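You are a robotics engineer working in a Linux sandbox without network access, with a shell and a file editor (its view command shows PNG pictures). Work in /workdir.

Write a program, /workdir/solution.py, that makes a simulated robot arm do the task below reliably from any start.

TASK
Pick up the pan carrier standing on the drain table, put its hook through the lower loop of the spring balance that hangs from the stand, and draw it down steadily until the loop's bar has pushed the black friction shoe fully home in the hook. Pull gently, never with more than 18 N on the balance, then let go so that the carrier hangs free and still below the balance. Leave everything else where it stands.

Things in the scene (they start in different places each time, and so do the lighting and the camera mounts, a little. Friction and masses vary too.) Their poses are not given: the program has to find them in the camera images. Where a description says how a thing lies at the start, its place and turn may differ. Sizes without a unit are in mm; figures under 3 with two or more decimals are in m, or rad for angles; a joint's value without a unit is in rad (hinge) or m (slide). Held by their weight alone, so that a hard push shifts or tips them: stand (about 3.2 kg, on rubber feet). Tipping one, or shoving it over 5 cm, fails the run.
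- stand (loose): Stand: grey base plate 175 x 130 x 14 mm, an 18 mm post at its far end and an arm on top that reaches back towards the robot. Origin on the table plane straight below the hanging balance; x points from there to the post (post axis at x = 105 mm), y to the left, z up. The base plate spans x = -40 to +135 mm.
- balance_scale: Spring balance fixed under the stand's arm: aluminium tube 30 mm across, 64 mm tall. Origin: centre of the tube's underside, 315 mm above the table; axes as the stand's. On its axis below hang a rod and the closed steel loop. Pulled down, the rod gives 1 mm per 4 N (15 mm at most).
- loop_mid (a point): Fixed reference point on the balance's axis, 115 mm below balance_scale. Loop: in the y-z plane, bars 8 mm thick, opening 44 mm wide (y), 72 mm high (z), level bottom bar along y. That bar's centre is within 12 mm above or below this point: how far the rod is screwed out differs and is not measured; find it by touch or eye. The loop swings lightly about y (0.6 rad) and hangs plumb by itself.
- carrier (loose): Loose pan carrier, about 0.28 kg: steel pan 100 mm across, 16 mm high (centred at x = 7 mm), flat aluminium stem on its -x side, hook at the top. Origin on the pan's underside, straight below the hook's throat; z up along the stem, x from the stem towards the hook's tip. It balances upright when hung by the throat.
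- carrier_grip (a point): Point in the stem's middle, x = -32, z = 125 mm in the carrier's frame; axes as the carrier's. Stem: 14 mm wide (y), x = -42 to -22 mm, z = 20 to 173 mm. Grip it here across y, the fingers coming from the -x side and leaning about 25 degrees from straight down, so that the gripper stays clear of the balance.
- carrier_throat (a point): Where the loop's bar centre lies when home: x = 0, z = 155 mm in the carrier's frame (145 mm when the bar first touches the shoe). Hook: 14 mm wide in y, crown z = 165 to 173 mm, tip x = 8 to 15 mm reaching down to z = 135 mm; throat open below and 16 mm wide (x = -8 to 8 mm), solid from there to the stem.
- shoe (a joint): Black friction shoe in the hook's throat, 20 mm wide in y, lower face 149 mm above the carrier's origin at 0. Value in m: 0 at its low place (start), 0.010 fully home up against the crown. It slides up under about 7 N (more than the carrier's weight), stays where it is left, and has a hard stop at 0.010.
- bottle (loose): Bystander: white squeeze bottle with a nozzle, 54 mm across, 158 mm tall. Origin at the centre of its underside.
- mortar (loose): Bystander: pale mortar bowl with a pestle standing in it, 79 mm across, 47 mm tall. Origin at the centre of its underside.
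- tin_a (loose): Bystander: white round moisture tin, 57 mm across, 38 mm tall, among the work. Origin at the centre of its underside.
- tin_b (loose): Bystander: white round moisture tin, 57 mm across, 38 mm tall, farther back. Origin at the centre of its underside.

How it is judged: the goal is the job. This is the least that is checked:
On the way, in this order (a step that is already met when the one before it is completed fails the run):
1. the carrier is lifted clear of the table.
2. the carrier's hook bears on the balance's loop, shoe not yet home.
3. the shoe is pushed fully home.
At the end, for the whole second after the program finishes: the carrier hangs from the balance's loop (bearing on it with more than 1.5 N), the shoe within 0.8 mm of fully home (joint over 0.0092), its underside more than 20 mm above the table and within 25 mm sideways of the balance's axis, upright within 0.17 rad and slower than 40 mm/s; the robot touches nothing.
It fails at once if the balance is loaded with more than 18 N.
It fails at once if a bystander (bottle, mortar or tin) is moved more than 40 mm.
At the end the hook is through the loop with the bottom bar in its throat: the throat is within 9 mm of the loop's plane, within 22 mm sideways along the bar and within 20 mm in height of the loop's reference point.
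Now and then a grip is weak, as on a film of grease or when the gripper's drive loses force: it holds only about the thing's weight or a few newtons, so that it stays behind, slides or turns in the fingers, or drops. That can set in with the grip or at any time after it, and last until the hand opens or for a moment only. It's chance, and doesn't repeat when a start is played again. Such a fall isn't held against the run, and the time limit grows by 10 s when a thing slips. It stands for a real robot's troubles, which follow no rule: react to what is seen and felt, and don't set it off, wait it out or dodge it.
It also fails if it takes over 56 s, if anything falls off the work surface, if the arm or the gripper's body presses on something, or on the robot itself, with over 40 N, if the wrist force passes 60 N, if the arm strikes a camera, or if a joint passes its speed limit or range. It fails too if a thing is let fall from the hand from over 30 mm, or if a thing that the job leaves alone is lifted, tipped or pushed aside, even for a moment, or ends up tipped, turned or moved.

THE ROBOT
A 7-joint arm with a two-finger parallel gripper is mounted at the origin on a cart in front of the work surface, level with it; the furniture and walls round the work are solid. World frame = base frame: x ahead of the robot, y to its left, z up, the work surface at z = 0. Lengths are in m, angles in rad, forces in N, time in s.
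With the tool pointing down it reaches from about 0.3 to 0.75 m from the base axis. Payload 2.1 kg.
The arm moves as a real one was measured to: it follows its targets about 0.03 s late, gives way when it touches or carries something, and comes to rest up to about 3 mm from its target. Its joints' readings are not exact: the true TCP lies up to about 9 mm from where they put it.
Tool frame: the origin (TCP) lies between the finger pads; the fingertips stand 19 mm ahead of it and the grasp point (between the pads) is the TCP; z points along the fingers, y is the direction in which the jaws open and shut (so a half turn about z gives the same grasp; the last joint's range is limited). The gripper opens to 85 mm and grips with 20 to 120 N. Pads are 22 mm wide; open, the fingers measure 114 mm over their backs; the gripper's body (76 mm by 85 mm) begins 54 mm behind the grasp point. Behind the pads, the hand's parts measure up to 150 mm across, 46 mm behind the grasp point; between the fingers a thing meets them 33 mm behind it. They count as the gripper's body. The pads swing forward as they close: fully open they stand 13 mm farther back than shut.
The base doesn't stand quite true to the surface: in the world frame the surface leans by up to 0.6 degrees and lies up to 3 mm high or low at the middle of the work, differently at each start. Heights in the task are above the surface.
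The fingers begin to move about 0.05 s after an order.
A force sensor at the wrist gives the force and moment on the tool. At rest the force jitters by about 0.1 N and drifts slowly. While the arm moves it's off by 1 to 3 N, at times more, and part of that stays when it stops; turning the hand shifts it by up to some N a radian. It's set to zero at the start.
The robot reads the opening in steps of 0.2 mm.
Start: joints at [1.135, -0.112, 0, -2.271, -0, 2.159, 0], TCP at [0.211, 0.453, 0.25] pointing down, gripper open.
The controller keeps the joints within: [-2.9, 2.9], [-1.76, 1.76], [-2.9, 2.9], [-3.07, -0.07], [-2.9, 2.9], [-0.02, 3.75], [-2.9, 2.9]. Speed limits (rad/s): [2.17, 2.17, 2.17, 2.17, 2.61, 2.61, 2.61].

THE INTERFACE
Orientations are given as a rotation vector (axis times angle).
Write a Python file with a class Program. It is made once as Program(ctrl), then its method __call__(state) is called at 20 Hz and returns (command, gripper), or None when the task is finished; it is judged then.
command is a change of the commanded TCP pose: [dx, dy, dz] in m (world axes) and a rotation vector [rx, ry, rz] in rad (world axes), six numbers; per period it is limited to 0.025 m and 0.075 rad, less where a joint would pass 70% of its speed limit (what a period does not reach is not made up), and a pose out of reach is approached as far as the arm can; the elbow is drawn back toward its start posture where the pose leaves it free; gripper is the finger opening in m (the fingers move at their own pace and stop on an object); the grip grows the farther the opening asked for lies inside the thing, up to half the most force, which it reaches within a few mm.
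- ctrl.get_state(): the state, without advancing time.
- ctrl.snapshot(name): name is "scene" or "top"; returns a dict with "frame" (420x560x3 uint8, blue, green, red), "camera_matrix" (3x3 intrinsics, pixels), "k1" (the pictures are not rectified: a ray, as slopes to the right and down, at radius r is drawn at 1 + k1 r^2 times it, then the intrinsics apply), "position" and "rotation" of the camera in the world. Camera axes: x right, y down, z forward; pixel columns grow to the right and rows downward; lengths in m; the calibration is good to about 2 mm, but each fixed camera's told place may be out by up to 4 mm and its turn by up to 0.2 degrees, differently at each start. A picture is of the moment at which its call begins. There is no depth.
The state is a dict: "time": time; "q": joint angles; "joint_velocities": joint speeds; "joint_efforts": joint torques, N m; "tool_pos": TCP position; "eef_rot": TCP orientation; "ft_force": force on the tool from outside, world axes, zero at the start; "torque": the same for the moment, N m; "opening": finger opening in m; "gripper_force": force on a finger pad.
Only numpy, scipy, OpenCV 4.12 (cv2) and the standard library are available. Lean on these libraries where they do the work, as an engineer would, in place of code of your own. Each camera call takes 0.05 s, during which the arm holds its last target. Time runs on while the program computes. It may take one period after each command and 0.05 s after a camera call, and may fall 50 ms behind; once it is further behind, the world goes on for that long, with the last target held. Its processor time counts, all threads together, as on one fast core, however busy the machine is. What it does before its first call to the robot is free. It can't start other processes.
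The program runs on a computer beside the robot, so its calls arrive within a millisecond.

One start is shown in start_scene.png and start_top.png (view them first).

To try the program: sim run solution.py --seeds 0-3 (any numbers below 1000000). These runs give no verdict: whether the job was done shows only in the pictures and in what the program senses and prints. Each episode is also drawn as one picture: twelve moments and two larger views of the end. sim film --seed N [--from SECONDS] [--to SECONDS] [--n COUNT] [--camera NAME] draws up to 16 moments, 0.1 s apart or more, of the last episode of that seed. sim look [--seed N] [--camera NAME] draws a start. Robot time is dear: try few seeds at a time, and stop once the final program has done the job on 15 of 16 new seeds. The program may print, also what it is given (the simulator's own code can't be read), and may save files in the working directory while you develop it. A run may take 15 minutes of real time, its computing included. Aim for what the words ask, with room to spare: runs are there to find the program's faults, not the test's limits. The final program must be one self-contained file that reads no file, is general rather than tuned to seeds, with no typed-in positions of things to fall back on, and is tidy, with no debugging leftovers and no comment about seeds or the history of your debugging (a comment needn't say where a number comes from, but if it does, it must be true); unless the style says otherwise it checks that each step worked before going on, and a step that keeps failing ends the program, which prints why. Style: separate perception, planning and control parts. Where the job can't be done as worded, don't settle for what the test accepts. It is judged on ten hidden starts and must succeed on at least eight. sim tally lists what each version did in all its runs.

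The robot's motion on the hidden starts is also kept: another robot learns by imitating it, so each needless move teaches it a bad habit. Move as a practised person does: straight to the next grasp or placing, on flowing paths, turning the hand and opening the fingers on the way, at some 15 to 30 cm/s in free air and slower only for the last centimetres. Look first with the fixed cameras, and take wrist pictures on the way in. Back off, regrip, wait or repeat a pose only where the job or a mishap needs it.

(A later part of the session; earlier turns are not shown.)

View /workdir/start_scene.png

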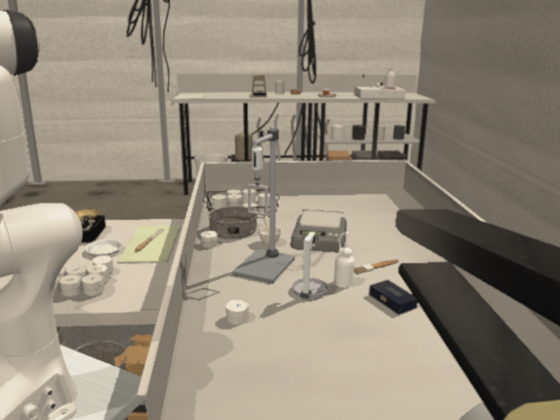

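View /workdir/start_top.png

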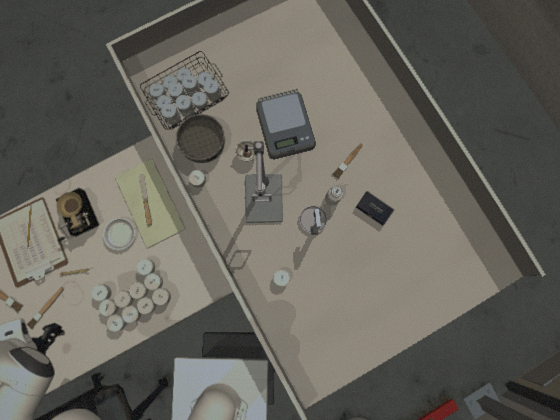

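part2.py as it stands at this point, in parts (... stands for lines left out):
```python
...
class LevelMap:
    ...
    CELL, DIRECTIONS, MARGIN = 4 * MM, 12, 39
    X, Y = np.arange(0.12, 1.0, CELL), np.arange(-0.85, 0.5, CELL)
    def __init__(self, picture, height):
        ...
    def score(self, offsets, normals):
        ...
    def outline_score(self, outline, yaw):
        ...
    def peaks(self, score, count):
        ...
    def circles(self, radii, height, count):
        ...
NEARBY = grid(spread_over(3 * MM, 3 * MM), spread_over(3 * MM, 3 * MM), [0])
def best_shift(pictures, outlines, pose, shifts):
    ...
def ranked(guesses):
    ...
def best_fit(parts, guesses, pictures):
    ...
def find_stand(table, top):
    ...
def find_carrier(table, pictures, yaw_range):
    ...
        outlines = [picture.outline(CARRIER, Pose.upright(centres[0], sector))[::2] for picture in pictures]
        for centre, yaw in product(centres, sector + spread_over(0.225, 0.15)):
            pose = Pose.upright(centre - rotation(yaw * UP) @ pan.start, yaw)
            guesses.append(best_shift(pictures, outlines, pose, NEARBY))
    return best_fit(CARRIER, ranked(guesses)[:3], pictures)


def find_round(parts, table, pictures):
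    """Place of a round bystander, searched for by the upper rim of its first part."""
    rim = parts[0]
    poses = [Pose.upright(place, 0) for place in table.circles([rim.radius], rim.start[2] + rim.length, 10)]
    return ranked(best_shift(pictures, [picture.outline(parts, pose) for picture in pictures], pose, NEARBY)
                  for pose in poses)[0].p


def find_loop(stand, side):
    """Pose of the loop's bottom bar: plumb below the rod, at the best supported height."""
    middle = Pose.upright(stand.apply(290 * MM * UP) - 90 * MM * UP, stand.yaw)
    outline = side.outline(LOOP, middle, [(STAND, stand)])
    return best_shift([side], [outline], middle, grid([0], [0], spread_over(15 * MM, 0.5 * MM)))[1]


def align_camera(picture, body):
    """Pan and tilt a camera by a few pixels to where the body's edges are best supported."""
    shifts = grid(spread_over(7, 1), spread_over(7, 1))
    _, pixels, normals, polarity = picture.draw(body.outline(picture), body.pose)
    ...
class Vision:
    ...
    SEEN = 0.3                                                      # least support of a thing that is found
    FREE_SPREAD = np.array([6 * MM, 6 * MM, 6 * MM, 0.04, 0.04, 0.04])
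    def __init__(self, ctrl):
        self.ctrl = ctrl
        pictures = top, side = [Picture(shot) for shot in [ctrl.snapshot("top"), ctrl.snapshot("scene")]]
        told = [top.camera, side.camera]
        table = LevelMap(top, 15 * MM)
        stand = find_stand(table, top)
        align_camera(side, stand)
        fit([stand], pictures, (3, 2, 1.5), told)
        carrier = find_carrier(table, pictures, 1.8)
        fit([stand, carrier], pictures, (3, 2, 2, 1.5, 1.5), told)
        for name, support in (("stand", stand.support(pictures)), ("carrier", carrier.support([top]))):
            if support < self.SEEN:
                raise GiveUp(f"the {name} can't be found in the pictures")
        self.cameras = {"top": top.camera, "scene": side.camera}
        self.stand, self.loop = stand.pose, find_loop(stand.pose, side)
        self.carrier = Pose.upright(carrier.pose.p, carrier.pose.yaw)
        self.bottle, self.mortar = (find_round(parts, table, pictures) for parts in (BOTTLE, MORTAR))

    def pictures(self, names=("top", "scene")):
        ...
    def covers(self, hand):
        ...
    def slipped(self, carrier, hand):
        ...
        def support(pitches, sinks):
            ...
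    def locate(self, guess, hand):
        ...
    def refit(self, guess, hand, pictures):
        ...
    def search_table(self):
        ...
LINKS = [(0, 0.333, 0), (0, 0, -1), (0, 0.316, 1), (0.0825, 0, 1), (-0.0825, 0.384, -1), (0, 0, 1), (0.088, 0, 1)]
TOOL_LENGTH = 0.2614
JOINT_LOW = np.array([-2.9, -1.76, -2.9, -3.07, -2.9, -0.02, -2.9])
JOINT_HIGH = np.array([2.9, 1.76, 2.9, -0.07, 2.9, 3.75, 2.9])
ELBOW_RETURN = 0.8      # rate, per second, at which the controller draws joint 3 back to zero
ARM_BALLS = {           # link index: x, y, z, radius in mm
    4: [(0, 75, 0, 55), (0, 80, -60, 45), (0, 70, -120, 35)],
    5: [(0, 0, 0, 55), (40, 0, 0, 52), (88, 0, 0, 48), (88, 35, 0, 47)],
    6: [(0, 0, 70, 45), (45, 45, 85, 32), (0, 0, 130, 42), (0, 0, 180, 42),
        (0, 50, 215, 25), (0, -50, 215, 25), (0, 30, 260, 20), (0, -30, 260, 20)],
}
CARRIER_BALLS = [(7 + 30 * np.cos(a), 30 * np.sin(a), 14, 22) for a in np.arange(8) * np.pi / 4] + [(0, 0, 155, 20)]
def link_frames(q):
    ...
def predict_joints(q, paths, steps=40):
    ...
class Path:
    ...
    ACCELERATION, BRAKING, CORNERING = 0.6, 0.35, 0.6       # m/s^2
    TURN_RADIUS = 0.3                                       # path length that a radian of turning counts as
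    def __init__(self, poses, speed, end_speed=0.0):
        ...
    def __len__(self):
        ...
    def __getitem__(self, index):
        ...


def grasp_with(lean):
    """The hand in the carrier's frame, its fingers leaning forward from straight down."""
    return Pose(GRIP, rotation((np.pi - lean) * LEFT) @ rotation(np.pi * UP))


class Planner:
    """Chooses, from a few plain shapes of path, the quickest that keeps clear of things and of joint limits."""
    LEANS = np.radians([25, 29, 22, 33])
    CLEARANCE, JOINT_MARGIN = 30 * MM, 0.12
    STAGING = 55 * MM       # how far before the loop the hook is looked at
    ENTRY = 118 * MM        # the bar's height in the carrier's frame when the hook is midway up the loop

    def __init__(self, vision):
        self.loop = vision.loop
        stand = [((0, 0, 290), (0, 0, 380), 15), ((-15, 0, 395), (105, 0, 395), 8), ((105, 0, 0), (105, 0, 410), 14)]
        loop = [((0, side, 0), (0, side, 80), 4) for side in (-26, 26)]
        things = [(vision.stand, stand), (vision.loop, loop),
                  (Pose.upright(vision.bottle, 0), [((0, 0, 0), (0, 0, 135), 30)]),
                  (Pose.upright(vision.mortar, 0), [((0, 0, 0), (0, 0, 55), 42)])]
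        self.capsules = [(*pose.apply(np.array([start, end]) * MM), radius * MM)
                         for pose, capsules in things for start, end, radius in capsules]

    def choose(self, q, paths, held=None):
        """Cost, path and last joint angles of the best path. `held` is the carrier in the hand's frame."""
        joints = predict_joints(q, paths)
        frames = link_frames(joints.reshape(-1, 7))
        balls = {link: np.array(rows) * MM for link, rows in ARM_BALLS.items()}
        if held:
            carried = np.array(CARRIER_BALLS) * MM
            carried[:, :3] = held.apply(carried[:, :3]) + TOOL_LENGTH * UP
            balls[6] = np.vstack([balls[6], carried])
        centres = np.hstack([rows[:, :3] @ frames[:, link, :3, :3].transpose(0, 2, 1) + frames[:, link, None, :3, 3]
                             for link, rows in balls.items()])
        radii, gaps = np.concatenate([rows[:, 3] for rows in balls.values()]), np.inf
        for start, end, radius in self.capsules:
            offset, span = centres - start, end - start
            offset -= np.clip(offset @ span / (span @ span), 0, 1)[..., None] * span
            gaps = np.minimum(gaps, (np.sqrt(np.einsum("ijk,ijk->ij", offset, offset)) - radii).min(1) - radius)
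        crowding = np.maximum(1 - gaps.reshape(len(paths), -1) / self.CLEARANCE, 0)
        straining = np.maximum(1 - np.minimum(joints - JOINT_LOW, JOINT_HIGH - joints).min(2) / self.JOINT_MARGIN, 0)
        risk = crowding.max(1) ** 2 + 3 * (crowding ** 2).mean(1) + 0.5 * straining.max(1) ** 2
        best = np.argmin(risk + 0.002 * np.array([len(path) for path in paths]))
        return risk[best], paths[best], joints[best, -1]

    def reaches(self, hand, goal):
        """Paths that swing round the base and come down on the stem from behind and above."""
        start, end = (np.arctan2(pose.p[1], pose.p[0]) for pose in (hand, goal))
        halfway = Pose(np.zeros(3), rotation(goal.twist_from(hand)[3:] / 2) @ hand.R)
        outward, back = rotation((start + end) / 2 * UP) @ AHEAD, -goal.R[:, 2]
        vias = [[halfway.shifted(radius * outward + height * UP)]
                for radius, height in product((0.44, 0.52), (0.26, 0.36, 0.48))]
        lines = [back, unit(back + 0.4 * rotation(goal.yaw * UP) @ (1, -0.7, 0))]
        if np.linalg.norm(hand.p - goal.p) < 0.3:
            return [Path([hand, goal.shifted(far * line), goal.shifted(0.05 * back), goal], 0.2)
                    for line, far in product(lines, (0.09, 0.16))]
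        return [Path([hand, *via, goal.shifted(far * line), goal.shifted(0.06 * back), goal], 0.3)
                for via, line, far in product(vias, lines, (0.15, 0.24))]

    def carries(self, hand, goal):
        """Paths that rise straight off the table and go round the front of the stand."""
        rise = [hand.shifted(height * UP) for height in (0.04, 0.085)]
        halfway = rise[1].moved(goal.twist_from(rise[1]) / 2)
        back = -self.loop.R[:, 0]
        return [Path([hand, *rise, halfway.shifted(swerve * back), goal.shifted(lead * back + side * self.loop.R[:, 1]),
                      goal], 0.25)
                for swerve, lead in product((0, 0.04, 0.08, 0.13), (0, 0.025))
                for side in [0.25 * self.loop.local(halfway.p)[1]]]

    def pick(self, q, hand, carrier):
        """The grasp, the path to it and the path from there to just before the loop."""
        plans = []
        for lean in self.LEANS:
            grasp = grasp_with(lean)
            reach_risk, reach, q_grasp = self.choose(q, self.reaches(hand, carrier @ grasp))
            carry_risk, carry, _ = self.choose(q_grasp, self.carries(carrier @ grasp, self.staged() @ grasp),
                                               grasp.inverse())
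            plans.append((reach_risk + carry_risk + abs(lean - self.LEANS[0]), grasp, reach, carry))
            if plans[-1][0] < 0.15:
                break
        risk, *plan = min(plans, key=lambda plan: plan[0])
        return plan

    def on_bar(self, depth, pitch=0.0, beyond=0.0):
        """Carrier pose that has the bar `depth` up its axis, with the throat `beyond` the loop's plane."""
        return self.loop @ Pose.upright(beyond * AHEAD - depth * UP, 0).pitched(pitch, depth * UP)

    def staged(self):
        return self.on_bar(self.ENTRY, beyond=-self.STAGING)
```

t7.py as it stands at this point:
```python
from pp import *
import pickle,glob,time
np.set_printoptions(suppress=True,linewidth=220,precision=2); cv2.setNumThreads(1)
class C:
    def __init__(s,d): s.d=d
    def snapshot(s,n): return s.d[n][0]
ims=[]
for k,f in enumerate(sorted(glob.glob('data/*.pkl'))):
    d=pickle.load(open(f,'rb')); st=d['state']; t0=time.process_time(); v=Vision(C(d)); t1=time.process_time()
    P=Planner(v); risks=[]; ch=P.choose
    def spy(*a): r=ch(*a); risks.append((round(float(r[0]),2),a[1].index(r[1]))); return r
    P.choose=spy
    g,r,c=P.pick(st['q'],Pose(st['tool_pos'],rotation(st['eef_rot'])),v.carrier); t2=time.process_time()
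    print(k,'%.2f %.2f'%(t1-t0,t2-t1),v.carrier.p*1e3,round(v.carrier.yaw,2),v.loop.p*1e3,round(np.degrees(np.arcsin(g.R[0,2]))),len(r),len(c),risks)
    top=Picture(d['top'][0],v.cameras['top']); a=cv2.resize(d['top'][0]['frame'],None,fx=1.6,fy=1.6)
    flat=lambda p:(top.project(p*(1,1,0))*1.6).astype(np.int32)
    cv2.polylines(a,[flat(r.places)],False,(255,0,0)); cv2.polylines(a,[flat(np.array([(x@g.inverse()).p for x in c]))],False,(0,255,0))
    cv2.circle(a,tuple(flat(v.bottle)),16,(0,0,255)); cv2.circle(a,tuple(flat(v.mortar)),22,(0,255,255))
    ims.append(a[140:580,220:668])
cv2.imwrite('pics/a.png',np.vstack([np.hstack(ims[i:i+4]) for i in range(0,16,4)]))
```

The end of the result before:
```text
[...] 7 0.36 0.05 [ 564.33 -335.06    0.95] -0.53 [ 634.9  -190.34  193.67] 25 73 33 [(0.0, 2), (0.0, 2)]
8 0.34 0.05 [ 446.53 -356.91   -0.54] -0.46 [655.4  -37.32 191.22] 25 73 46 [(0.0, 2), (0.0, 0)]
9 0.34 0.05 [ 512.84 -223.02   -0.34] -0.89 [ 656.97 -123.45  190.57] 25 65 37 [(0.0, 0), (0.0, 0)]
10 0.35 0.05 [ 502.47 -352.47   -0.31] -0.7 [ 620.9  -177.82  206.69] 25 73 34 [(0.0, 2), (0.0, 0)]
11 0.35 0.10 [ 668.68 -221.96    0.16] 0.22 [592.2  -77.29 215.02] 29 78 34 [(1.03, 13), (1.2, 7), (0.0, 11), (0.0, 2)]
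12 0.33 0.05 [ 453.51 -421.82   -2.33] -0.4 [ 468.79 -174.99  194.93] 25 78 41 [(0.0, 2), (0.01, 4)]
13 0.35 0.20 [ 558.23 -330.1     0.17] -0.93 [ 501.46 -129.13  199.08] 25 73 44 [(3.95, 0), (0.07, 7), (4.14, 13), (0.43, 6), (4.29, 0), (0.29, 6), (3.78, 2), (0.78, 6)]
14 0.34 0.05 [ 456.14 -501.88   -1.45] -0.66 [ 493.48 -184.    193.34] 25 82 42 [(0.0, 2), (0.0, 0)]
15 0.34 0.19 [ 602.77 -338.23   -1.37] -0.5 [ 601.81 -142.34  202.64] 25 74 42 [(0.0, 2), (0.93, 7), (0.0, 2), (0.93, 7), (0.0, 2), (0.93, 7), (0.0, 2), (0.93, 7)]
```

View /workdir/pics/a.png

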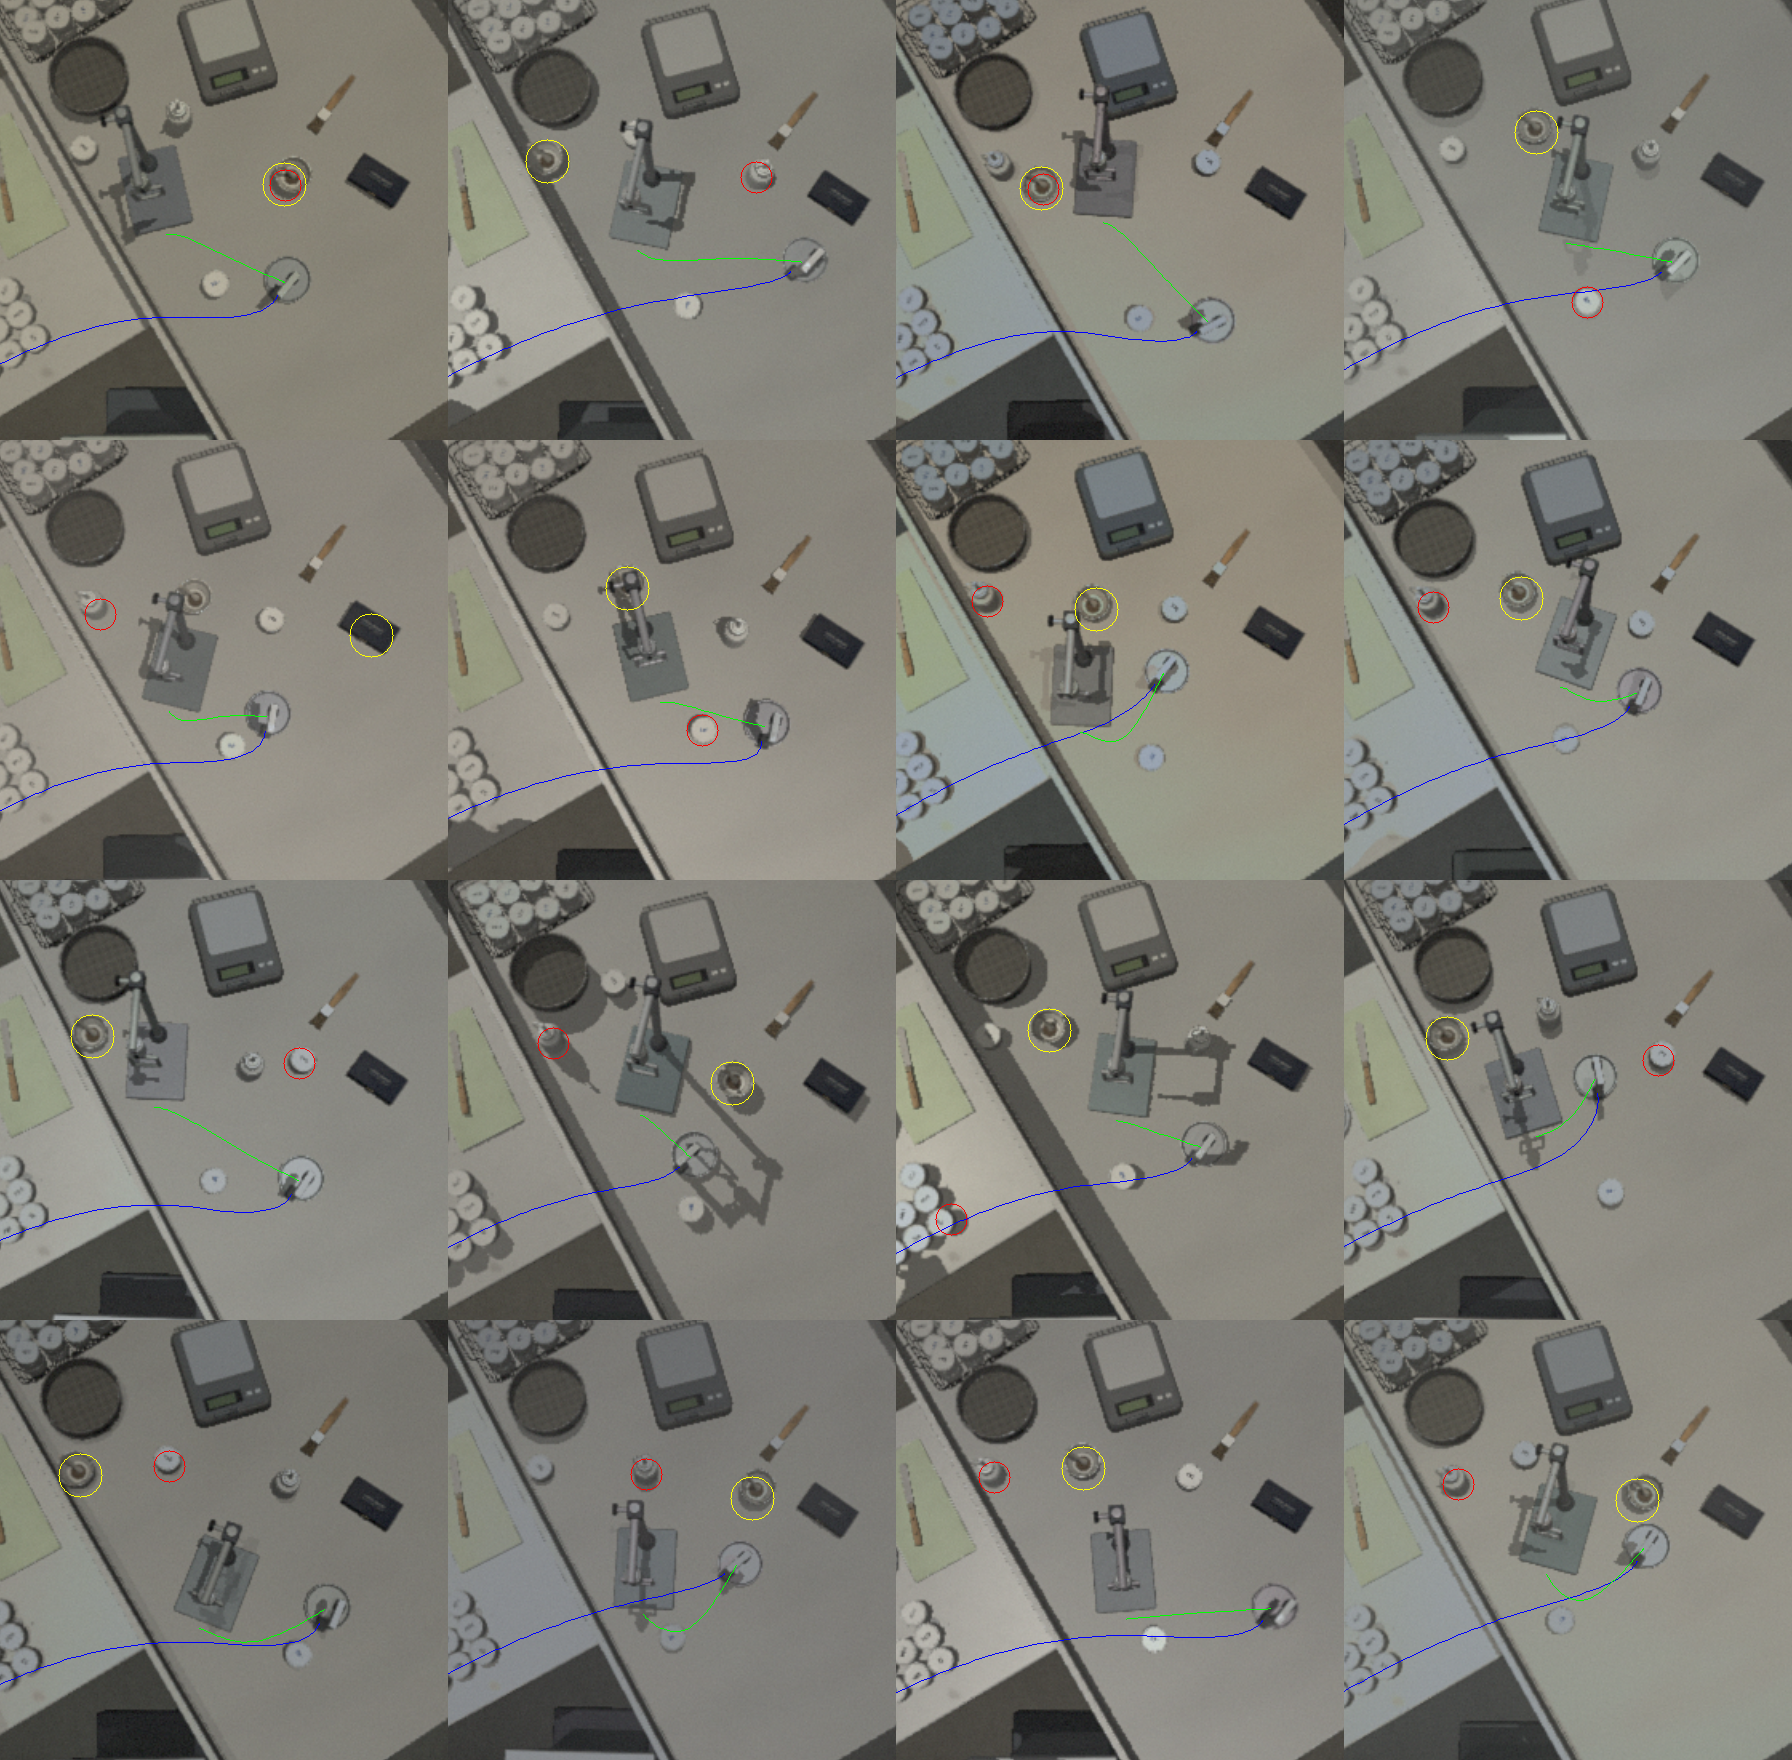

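```bash
cd /workdir; python3 - <<'E'
s=open('part2.py').read()
a=s.index('def find_round'); b=s.index('def find_loop')
s=s[:a]+'''def find_round(parts, table, pictures):
    """Place of a round bystander, or None. Its upper rim is searched for, and both views must bear it out."""
    rim, best = parts[0], (0.27, None)
    shifts = grid(spread_over(6 * MM, 2 * MM), spread_over(6 * MM, 2 * MM), [0])
    for place in table.circles([rim.radius], rim.start[2] + rim.length, 20):
        pose = Pose.upright(place, 0)
        support = np.min([picture.support(picture.outline(parts, pose), pose, shifts) for picture in pictures], 0)
        DBG.append((round(float(support.max()),2),(place[:2]*1e3).round().astype(int).tolist()))
        if support.max() > best[0]:
            best = support.max(), place + shifts[support.argmax()]
    return best[1]

DBG=[]
'''+s[b:]
a=s.index('class Planner'); b=s.index('    def on_bar')
s=s[:a]+'''class Planner:
    """Plain paths, bent only as far as it takes to keep clear of things and of the joint limits."""
    LEANS = np.radians([25, 27, 23, 30, 33])
    CLEARANCE, JOINT_MARGIN = 30 * MM, 0.12
    BENDING = np.array([0.05, 0.05, 0.03, 0, 0, 0.25])      # spread of the trial changes to a via pose
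    STAGING = 55 * MM       # how far before the loop the hook is looked at
    ENTRY = 118 * MM        # the bar's height in the carrier's frame when the hook is midway up the loop

    def __init__(self, vision):
        self.loop = vision.loop
        stand = [((0, 0, 290), (0, 0, 380), 15), ((-15, 0, 395), (105, 0, 395), 8), ((105, 0, 0), (105, 0, 410), 14)]
        things = [(vision.stand, stand), (vision.loop, [((0, side, 0), (0, side, 80), 4) for side in (-26, 26)])]
        for place, height, radius in ((vision.bottle, 135, 28), (vision.mortar, 50, 35)):
            if place is not None:
                things.append((Pose.upright(place, 0), [((0, 0, 0), (0, 0, height), radius)]))
        self.capsules = [(*pose.apply(np.array([start, end]) * MM), radius * MM)
                         for pose, capsules in things for start, end, radius in capsules]

    def risks(self, joints, held=None):
        """How far each posture eats into the margins (1 is a touch). `held` is the carrier in the hand's frame."""
        frames = link_frames(joints.reshape(-1, 7))
        balls = {link: np.array(rows) * MM for link, rows in ARM_BALLS.items()}
        if held:
            carried = np.array(CARRIER_BALLS) * MM
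            carried[:, :3] = held.apply(carried[:, :3]) + TOOL_LENGTH * UP
            balls[6] = np.vstack([balls[6], carried])
        centres = np.hstack([rows[:, :3] @ frames[:, link, :3, :3].transpose(0, 2, 1) + frames[:, link, None, :3, 3]
                             for link, rows in balls.items()])
        radii, gaps = np.concatenate([rows[:, 3] for rows in balls.values()]), np.inf
        for start, end, radius in self.capsules:
            offset, span = centres - start, end - start
            offset -= np.clip(offset @ span / (span @ span), 0, 1)[..., None] * span
            gaps = np.minimum(gaps, (np.sqrt(np.einsum("ijk,ijk->ij", offset, offset)) - radii).min(1) - radius)
        crowding = np.maximum(1 - gaps.reshape(joints.shape[:-1]) / self.CLEARANCE, 0)
        straining = np.maximum(1 - np.minimum(joints - JOINT_LOW, JOINT_HIGH - joints).min(-1) / self.JOINT_MARGIN, 0)
        return crowding ** 2 + straining ** 2 / 2

    def route(self, q, poses, free, speed, held=None):
        """The path through `poses`, those indexed in `free` being moved by cross-entropy search if need be."""
        random = np.random.default_rng(0)
        bends, best = np.zeros((1, len(poses), 6)), (np.inf,)
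        spread = np.isin(np.arange(len(poses)), free)[:, None] * self.BENDING
        for _ in range(7):
            paths = [Path([pose.moved(twist) for pose, twist in zip(poses, bend)], speed) for bend in bends]
            joints = predict_joints(q, paths)
            risks = self.risks(joints, held)
            costs = risks.max(1) + 3 * risks.mean(1) + 0.004 * np.array([len(path) for path in paths])
            order = np.argsort(costs)
            if costs[order[0]] < best[0]:
                best = costs[order[0]], paths[order[0]], risks[order[0]], joints[order[0], -1]
            _, path, risk, last = best
            if risk.max() < max(risk[0], risk[-1]) + 0.03:
                break
            bends = bends[order[:4]].mean(0) + spread * random.standard_normal((32, *spread.shape))
            spread = spread * 0.85
        DBG.append((_,round(float(risk.max()),2),round(float(risk[-1]),2)))
        if risk.max() > 1:
            raise GiveUp("there is no clear path for the arm")
        return path, last

    @staticmethod
    def reach_poses(hand, goal):
        """Swing round the base, then come down on the stem along the fingers."""
        descent = [goal.shifted(-length * goal.R[:, 2]) for length in (0.15, 0.06, 0)]
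        start, end = (np.arctan2(pose.p[1], pose.p[0]) for pose in (hand, goal))
        if abs(end - start) < 0.8:
            return [hand, hand.moved(descent[0].twist_from(hand) / 3), *descent]
        vias = [Pose(rotation((start + share * (end - start)) * UP) @ (0.42, 0, 0.27),
                     hand.moved(share * goal.twist_from(hand)).R) for share in (0.35, 0.7)]
        return [hand, *vias, *descent]

    def pick(self, q, hand, carrier):
        """The grasp, the path to it, and the path from there to just before the loop."""
        paths = [Path(self.reach_poses(hand, carrier @ grasp_with(lean)), 0.3) for lean in self.LEANS]
        risks = self.risks(predict_joints(q, paths)[:, -1])
        grasp = grasp_with(self.LEANS[np.argmin(risks + np.abs(self.LEANS - self.LEANS[0]))])
        poses = self.reach_poses(hand, carrier @ grasp)
        reach, q = self.route(q, poses, range(1, len(poses) - 2), 0.3)
        return grasp, reach, self.carry(q, carrier @ grasp, self.staged() @ grasp, grasp.inverse())

    def carry(self, q, hand, goal, held):
        """Rise straight off the table, then cross to the goal."""
        low, high = (hand.shifted(height * UP) for height in (0.04, 0.085))
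        vias = [high.moved(share * goal.twist_from(high)) for share in (0.35, 0.7)]
        return self.route(q, [hand, low, high, *vias, goal], (3, 4), 0.25, held)[0]

'''+s[b:]
s=s.replace("for _ in range(7):","for it in range(7):").replace("DBG.append((_,","DBG.append((it,")
s=s.replace("            bends = bends[order[:4]].mean(0) + spread * random.standard_normal((32, *spread.shape))\n","            bends = bends[order[:4]].mean(0) + spread * random.standard_normal((32, *spread.shape))\n")
open('part2.py','w').write(s)
s=open('t7.py').read()
s=s.replace("""risks=[]; ch=P.choose
    def spy(*a): r=ch(*a); risks.append((round(float(r[0]),2),a[1].index(r[1]))); return r
    P.choose=spy""","""print('   ',sorted(DBG[:20])[::-1][:3],sorted(DBG[20:])[::-1][:2]); DBG.clear(); risks=DBG""").replace("    top=Pic","    DBG.clear(); v.bottle=np.zeros(3) if v.bottle is None else v.bottle; v.mortar=np.zeros(3) if v.mortar is None else v.mortar\n    top=Pic")
open('t7.py','w').write(s)
E
cat part1.py part2.py > pp.py; OMP_NUM_THREADS=1 python3 t7.py
```

View /workdir/pics/a.png

```text
    [(0.35, [821, -91]), (0.28, [744, 107]), (0.23, [325, 248])] [(0.35, [745, 115]), (0.35, [686, 68])]
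0 0.39 0.04 [ 464.11 -316.58    0.85] -0.49 [625.1  -51.31 200.76] 25 74 40 [(0, 0.0, 0.0), (0, 0.0, 0.0)]
    [(0.41, [728, -358]), (0.24, [561, -434]), (0.24, [454, 256])] [(0.42, [764, 107]), (0.34, [674, -163])]
1 0.39 0.04 [ 542.03 -451.52   -1.7 ] -0.84 [ 619.82 -106.52  203.24] 25 81 46 [(0, 0.0, 0.0), (0, 0.01, 0.0)]
    [(0.51, [743, 76]), (0.37, [697, -11]), (0.36, [728, 65])] [(0.55, [701, -10]), (0.35, [372, 213])]
2 0.39 0.04 [ 400.65 -369.18   -0.61] -0.87 [ 676.19 -149.52  212.85] 25 76 43 [(0, 0.0, 0.0), (0, 0.0, 0.0)]
    [(0.28, [752, 72]), (0.26, [794, -195]), (0.25, [428, -210])] [(0.47, [800, -100]), (0.3, [357, 205])]
3 0.39 0.04 [ 507.67 -393.95   -0.34] -0.84 [ 606.96 -179.03  193.84] 25 77 37 [(0, 0.0, 0.0), (0, 0.0, 0.0)]
    [(0.29, [725, 69]), (0.22, [454, 260]), (0.22, [408, 229])] [(0.28, [663, -539]), (0.24, [717, -151])]
4 0.39 0.04 [ 490.46 -293.09    0.61] -0.11 [560.03 -94.94 206.16] 25 75 38 [(0, 0.0, 0.0), (0, 0.03, 0.0)]
    [(0.26, [677, -304]), (0.24, [449, 260]), (0.24, [323, 248])] [(0.35, [329, 272]), (0.31, [799, -77])]
5 0.39 0.04 [ 494.46 -375.13   -0.36] -0.17 [ 598.38 -138.76  204.77] 25 79 37 [(0, 0.0, 0.0), (0, 0.0, 0.0)]
    [(0.49, [770, 104]), (0.34, [754, 85]), (0.26, [449, 257])] [(0.47, [744, -139]), (0.35, [361, 205])]
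6 0.40 0.12 [ 598.82 -284.92    0.02] -0.69 [ 529.72 -102.87  211.09] 25 75 48 [(1, 0.0, 0.0), (1, 0.01, 0.0)]
    [(0.47, [771, 104]), (0.35, [748, 88]), (0.3, [554, -346])] [(0.49, [780, -92]), (0.34, [354, 209])]
7 0.39 0.08 [ 564.33 -335.06    0.95] -0.53 [ 634.9  -190.34  193.67] 25 75 36 [(0, 0.0, 0.0), (1, 0.0, 0.0)]
    [(0.37, [678, -240]), (0.36, [705, -354]), (0.32, [754, 100])] [(0.6, [760, 115]), (0.33, [357, 209])]
8 0.40 0.04 [ 446.53 -356.91   -0.54] -0.46 [655.4  -37.32 191.22] 25 77 47 [(0, 0.0, 0.0), (0, 0.0, 0.0)]
    [(0.46, [758, 84]), (0.3, [399, 222]), (0.3, [384, -239])] [(0.33, [677, -311]), (0.33, [364, 205])]
9 0.39 0.04 [ 512.84 -223.02   -0.34] -0.89 [ 656.97 -123.45  190.57] 25 67 37 [(0, 0.0, 0.0), (0, 0.0, 0.0)]
    [(0.31, [762, -38]), (0.29, [362, 198]), (0.28, [820, -183])] [(0.51, [776, -22]), (0.31, [756, 119])]
10 0.39 0.04 [ 502.47 -352.47   -0.31] -0.7 [ 620.9  -177.82  206.69] 25 75 35 [(0, 0.0, 0.0), (0, 0.0, 0.0)]
    [(0.31, [743, 100]), (0.28, [716, -362]), (0.27, [778, 46])] [(0.51, [764, 111]), (0.41, [744, 104])]
11 0.40 0.08 [ 668.68 -221.96    0.16] 0.22 [592.2  -77.29 215.02] 33 74 35 [(0, 0.0, 0.0), (1, 0.0, 0.0)]
    [(0.3, [770, -87]), (0.27, [709, -331]), (0.24, [747, 100])] [(0.48, [752, 103]), (0.32, [345, 264])]
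12 0.39 0.08 [ 453.51 -421.82   -2.33] -0.4 [ 468.79 -174.99  194.93] 25 81 42 [(0, 0.0, 0.0), (1, 0.01, 0.01)]
    [(0.37, [759, -126]), (0.37, [751, 99]), (0.25, [477, -164])] [(0.37, [749, 107]), (0.35, [709, -367])]
13 0.40 0.12 [ 558.23 -330.1     0.17] -0.93 [ 501.46 -129.13  199.08] 25 76 52 [(1, 0.09, 0.06), (1, 0.06, 0.0)]
    [(0.52, [755, 103]), (0.35, [743, 88]), (0.32, [396, -244])] [(0.38, [772, -96]), (0.37, [361, 201])]
14 0.38 0.04 [ 456.14 -501.88   -1.45] -0.66 [ 493.48 -184.    193.34] 25 84 43 [(0, 0.0, 0.0), (0, 0.0, 0.0)]
    [(0.51, [746, 72]), (0.34, [727, 60]), (0.27, [609, -329])] [(0.34, [658, -539]), (0.32, [807, -77])]
15 0.38 0.08 [ 602.77 -338.23   -1.37] -0.5 [ 601.81 -142.34  202.64] 25 76 38 [(0, 0.0, 0.0), (1, 0.0, 0.0)]
```

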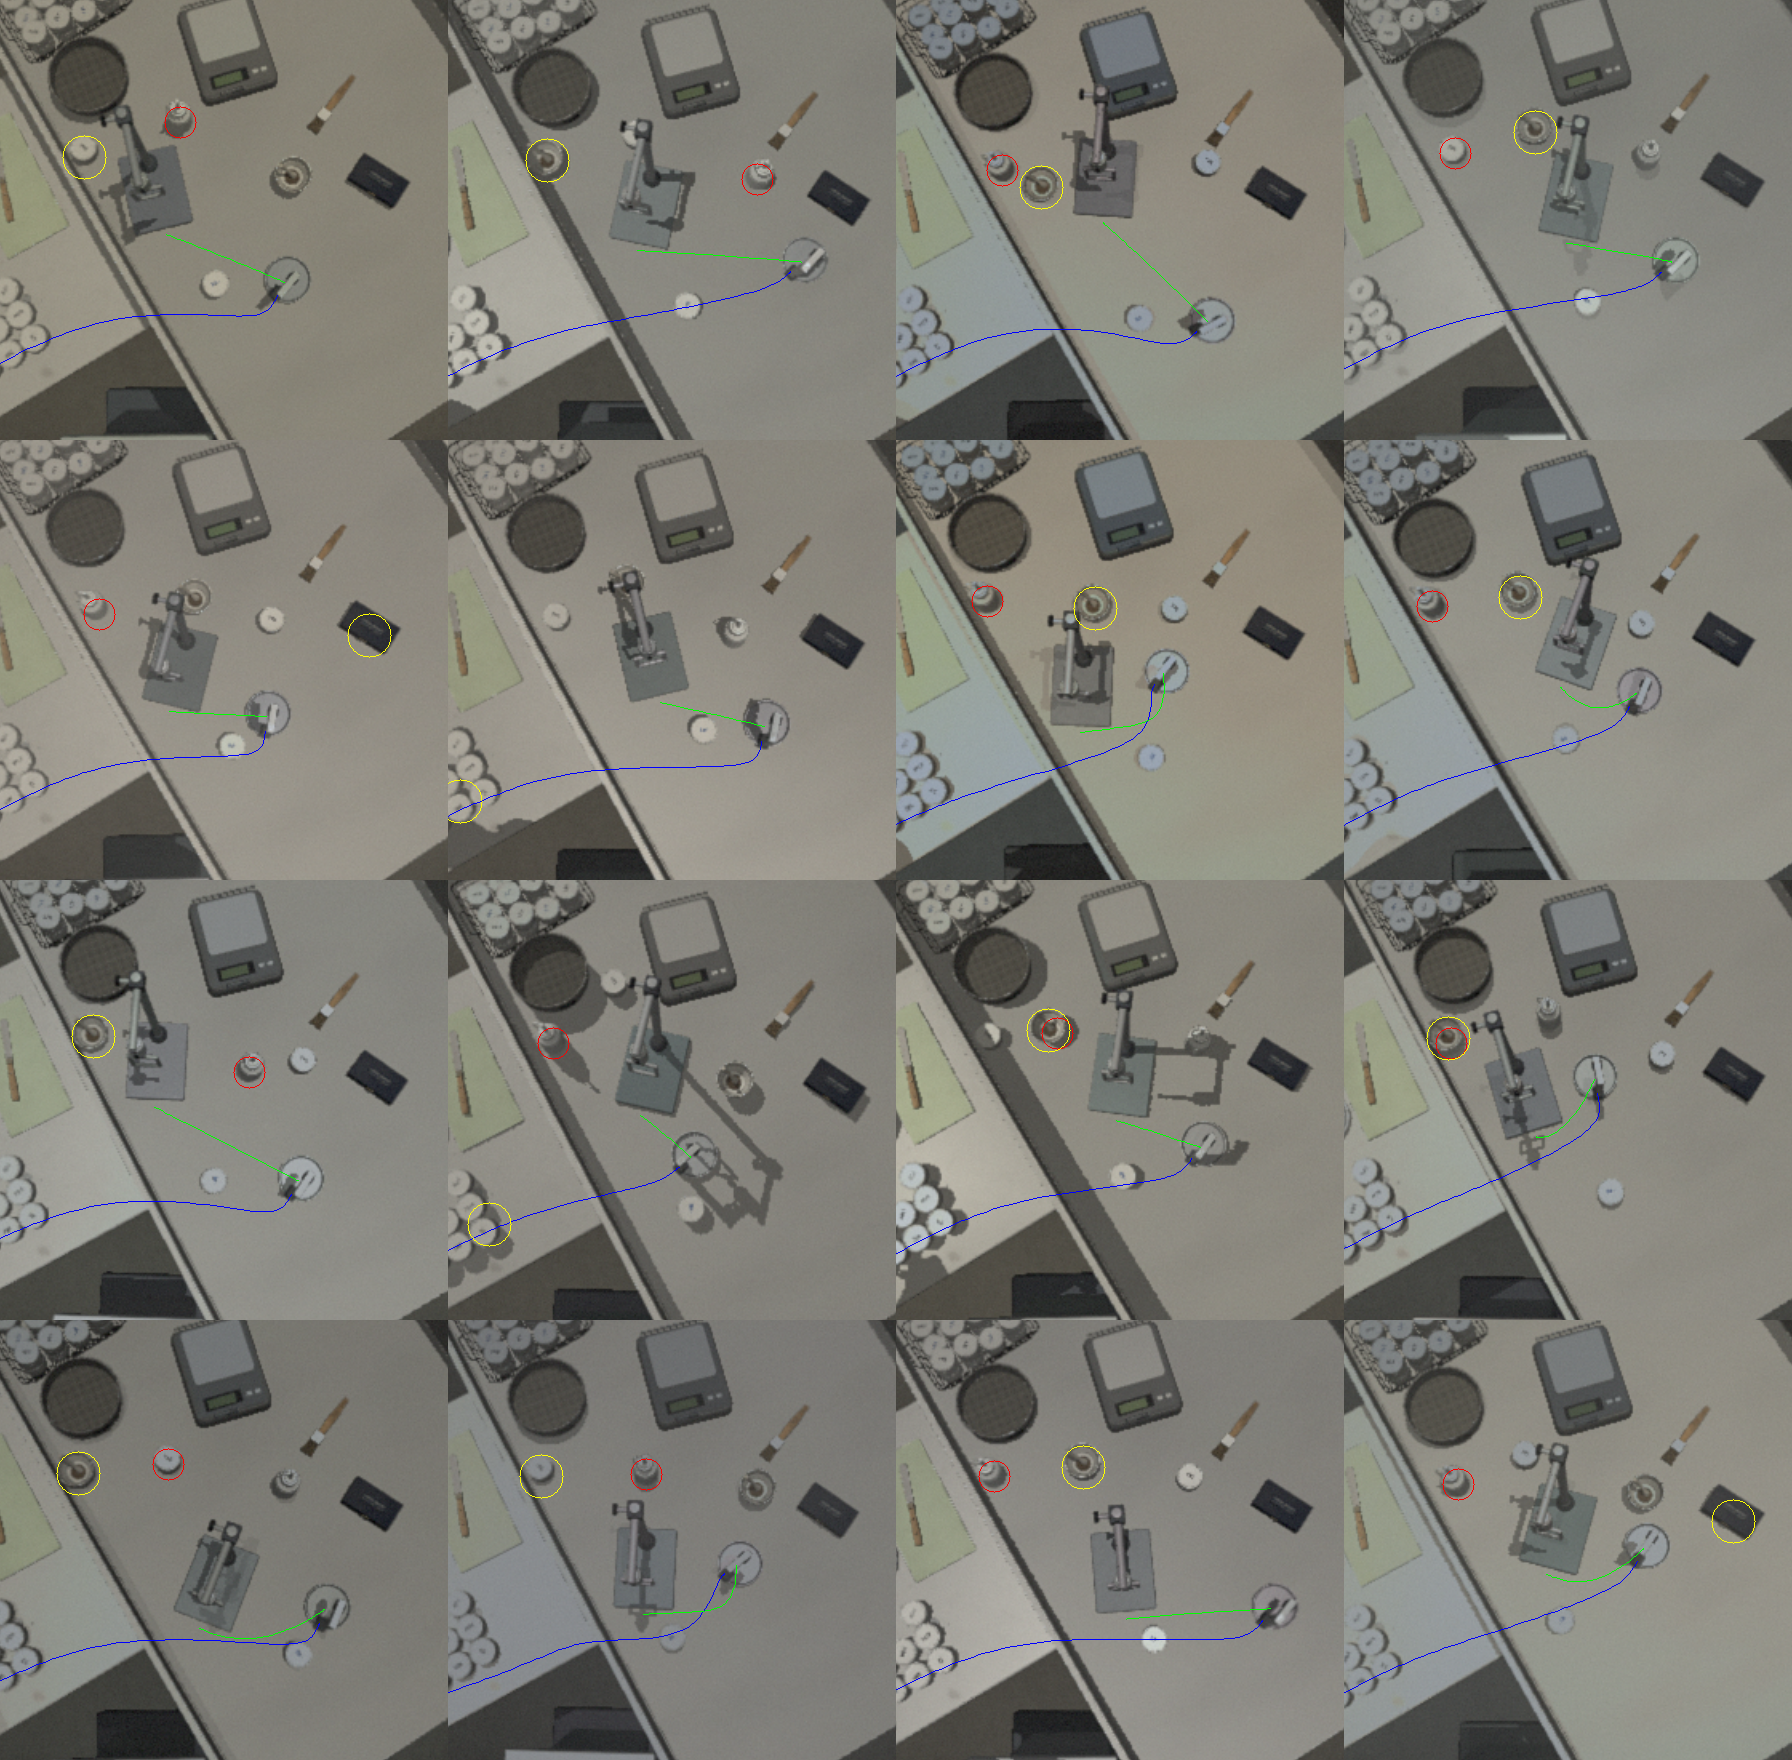

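```bash
cd /workdir; python3 - <<'E'
s=open('part2.py').read()
a=s.index('def find_round'); b=s.index('def find_loop')
s=s[:a]+'''def find_tall_things(table, pictures, known):
    """Places of the round bystanders, other than those that both views show to be low tins."""
    shifts = grid(spread_over(12 * MM, 2 * MM), spread_over(12 * MM, 2 * MM), [0])
    places = []
    for place in table.circles(np.arange(14, 40, 4) * MM, 60 * MM, 14):
        if all(np.linalg.norm((place - other)[:2]) > 80 * MM for other in known + places):
            pose = Pose.upright(place, 0)
            tin=best_shift(pictures, [picture.outline(TIN, pose) for picture in pictures], pose, shifts)[0]
            DBG.append((place,tin))
            if tin < 0.5:
                places.append(place)
    return places

DBG=[]
'''+s[b:]
s=s.replace("self.bottle, self.mortar = (find_round(parts, table, pictures) for parts in (BOTTLE, MORTAR))","self.tall_things = find_tall_things(table, pictures, [self.carrier.p, self.stand.p, self.stand.apply(0.08 * AHEAD)])")
a=s.index('        for place, height, radius in'); b=s.index('        self.capsules =')
s=s[:a]+"        things += [(Pose.upright(place, 0), [((0, 0, 0), (0, 0, 130), 30)]) for place in vision.tall_things]\n"+s[b:]
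s=s.replace('''        if risk.max() > 1:
            raise GiveUp("there is no clear path for the arm")
''','')
open('part2.py','w').write(s)
s=open('part1.py').read()
a=s.index('BOTTLE ='); b=s.index('HAND =')
s=s[:a]+"TIN = [Rod((0, 0, 0), (0, 0, 38), 28, rims=(0, 1))]\n"+s[b:]
open('part1.py','w').write(s)
s=open('t7.py').read()
s=s.replace("print('   ',sorted(DBG[:20])[::-1][:3],sorted(DBG[20:])[::-1][:2]);","BY=list(DBG);")
a=s.index("    DBG.clear(); v.bottle"); b=s.index("    top=Pic"); s=s[:a]+"    DBG.clear()\n"+s[b:]
a=s.index("    cv2.circle(a"); b=s.index("    ims.app")
s=s[:a]+"    for n,(p,t) in enumerate(BY): cv2.circle(a,tuple(flat(p)),16,(0,0,255) if t<.5 else (0,255,255)); cv2.putText(a,'%d:%.2f'%(n,t),tuple(flat(p)+(14,-10)),0,.45,(255,255,255))\n"+s[b:]
open('t7.py','w').write(s)
E
cat part1.py part2.py > pp.py; OMP_NUM_THREADS=1 python3 t7.py
```

View /workdir/pics/a.png

```text
0 0.34 0.04 [ 464.11 -316.58    0.85] -0.49 [625.1  -51.31 200.76] 25 74 40 [(0, 0.0, 0.0), (0, 0.0, 0.0)]
1 0.32 0.04 [ 542.03 -451.52   -1.7 ] -0.84 [ 619.82 -106.52  203.24] 25 81 46 [(0, 0.0, 0.0), (0, 0.01, 0.0)]
2 0.32 0.04 [ 400.65 -369.18   -0.61] -0.87 [ 676.19 -149.52  212.85] 25 76 43 [(0, 0.0, 0.0), (0, 0.0, 0.0)]
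3 0.32 0.04 [ 507.67 -393.95   -0.34] -0.84 [ 606.96 -179.03  193.84] 25 77 37 [(0, 0.0, 0.0), (0, 0.0, 0.0)]
4 0.32 0.04 [ 490.46 -293.09    0.61] -0.11 [560.03 -94.94 206.16] 25 75 38 [(0, 0.0, 0.0), (0, 0.03, 0.0)]
5 0.33 0.04 [ 494.46 -375.13   -0.36] -0.17 [ 598.38 -138.76  204.77] 25 79 37 [(0, 0.0, 0.0), (0, 0.0, 0.0)]
6 0.33 0.12 [ 598.82 -284.92    0.02] -0.69 [ 529.72 -102.87  211.09] 25 75 48 [(1, 0.0, 0.0), (1, 0.01, 0.0)]
7 0.35 0.09 [ 564.33 -335.06    0.95] -0.53 [ 634.9  -190.34  193.67] 25 75 36 [(0, 0.0, 0.0), (1, 0.0, 0.0)]
8 0.35 0.04 [ 446.53 -356.91   -0.54] -0.46 [655.4  -37.32 191.22] 25 77 47 [(0, 0.0, 0.0), (0, 0.0, 0.0)]
9 0.34 0.04 [ 512.84 -223.02   -0.34] -0.89 [ 656.97 -123.45  190.57] 25 67 37 [(0, 0.0, 0.0), (0, 0.0, 0.0)]
10 0.38 0.04 [ 502.47 -352.47   -0.31] -0.7 [ 620.9  -177.82  206.69] 25 75 35 [(0, 0.0, 0.0), (0, 0.0, 0.0)]
11 0.36 0.09 [ 668.68 -221.96    0.16] 0.22 [592.2  -77.29 215.02] 33 74 35 [(0, 0.0, 0.0), (1, 0.0, 0.0)]
12 0.33 0.08 [ 453.51 -421.82   -2.33] -0.4 [ 468.79 -174.99  194.93] 25 81 42 [(0, 0.0, 0.0), (1, 0.01, 0.01)]
13 0.33 0.12 [ 558.23 -330.1     0.17] -0.93 [ 501.46 -129.13  199.08] 25 76 52 [(1, 0.09, 0.06), (1, 0.06, 0.0)]
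14 0.33 0.04 [ 456.14 -501.88   -1.45] -0.66 [ 493.48 -184.    193.34] 25 84 43 [(0, 0.0, 0.0), (0, 0.0, 0.0)]
15 0.32 0.08 [ 602.77 -338.23   -1.37] -0.5 [ 601.81 -142.34  202.64] 25 76 43 [(0, 0.0, 0.0), (1, 0.11, 0.0)]
```

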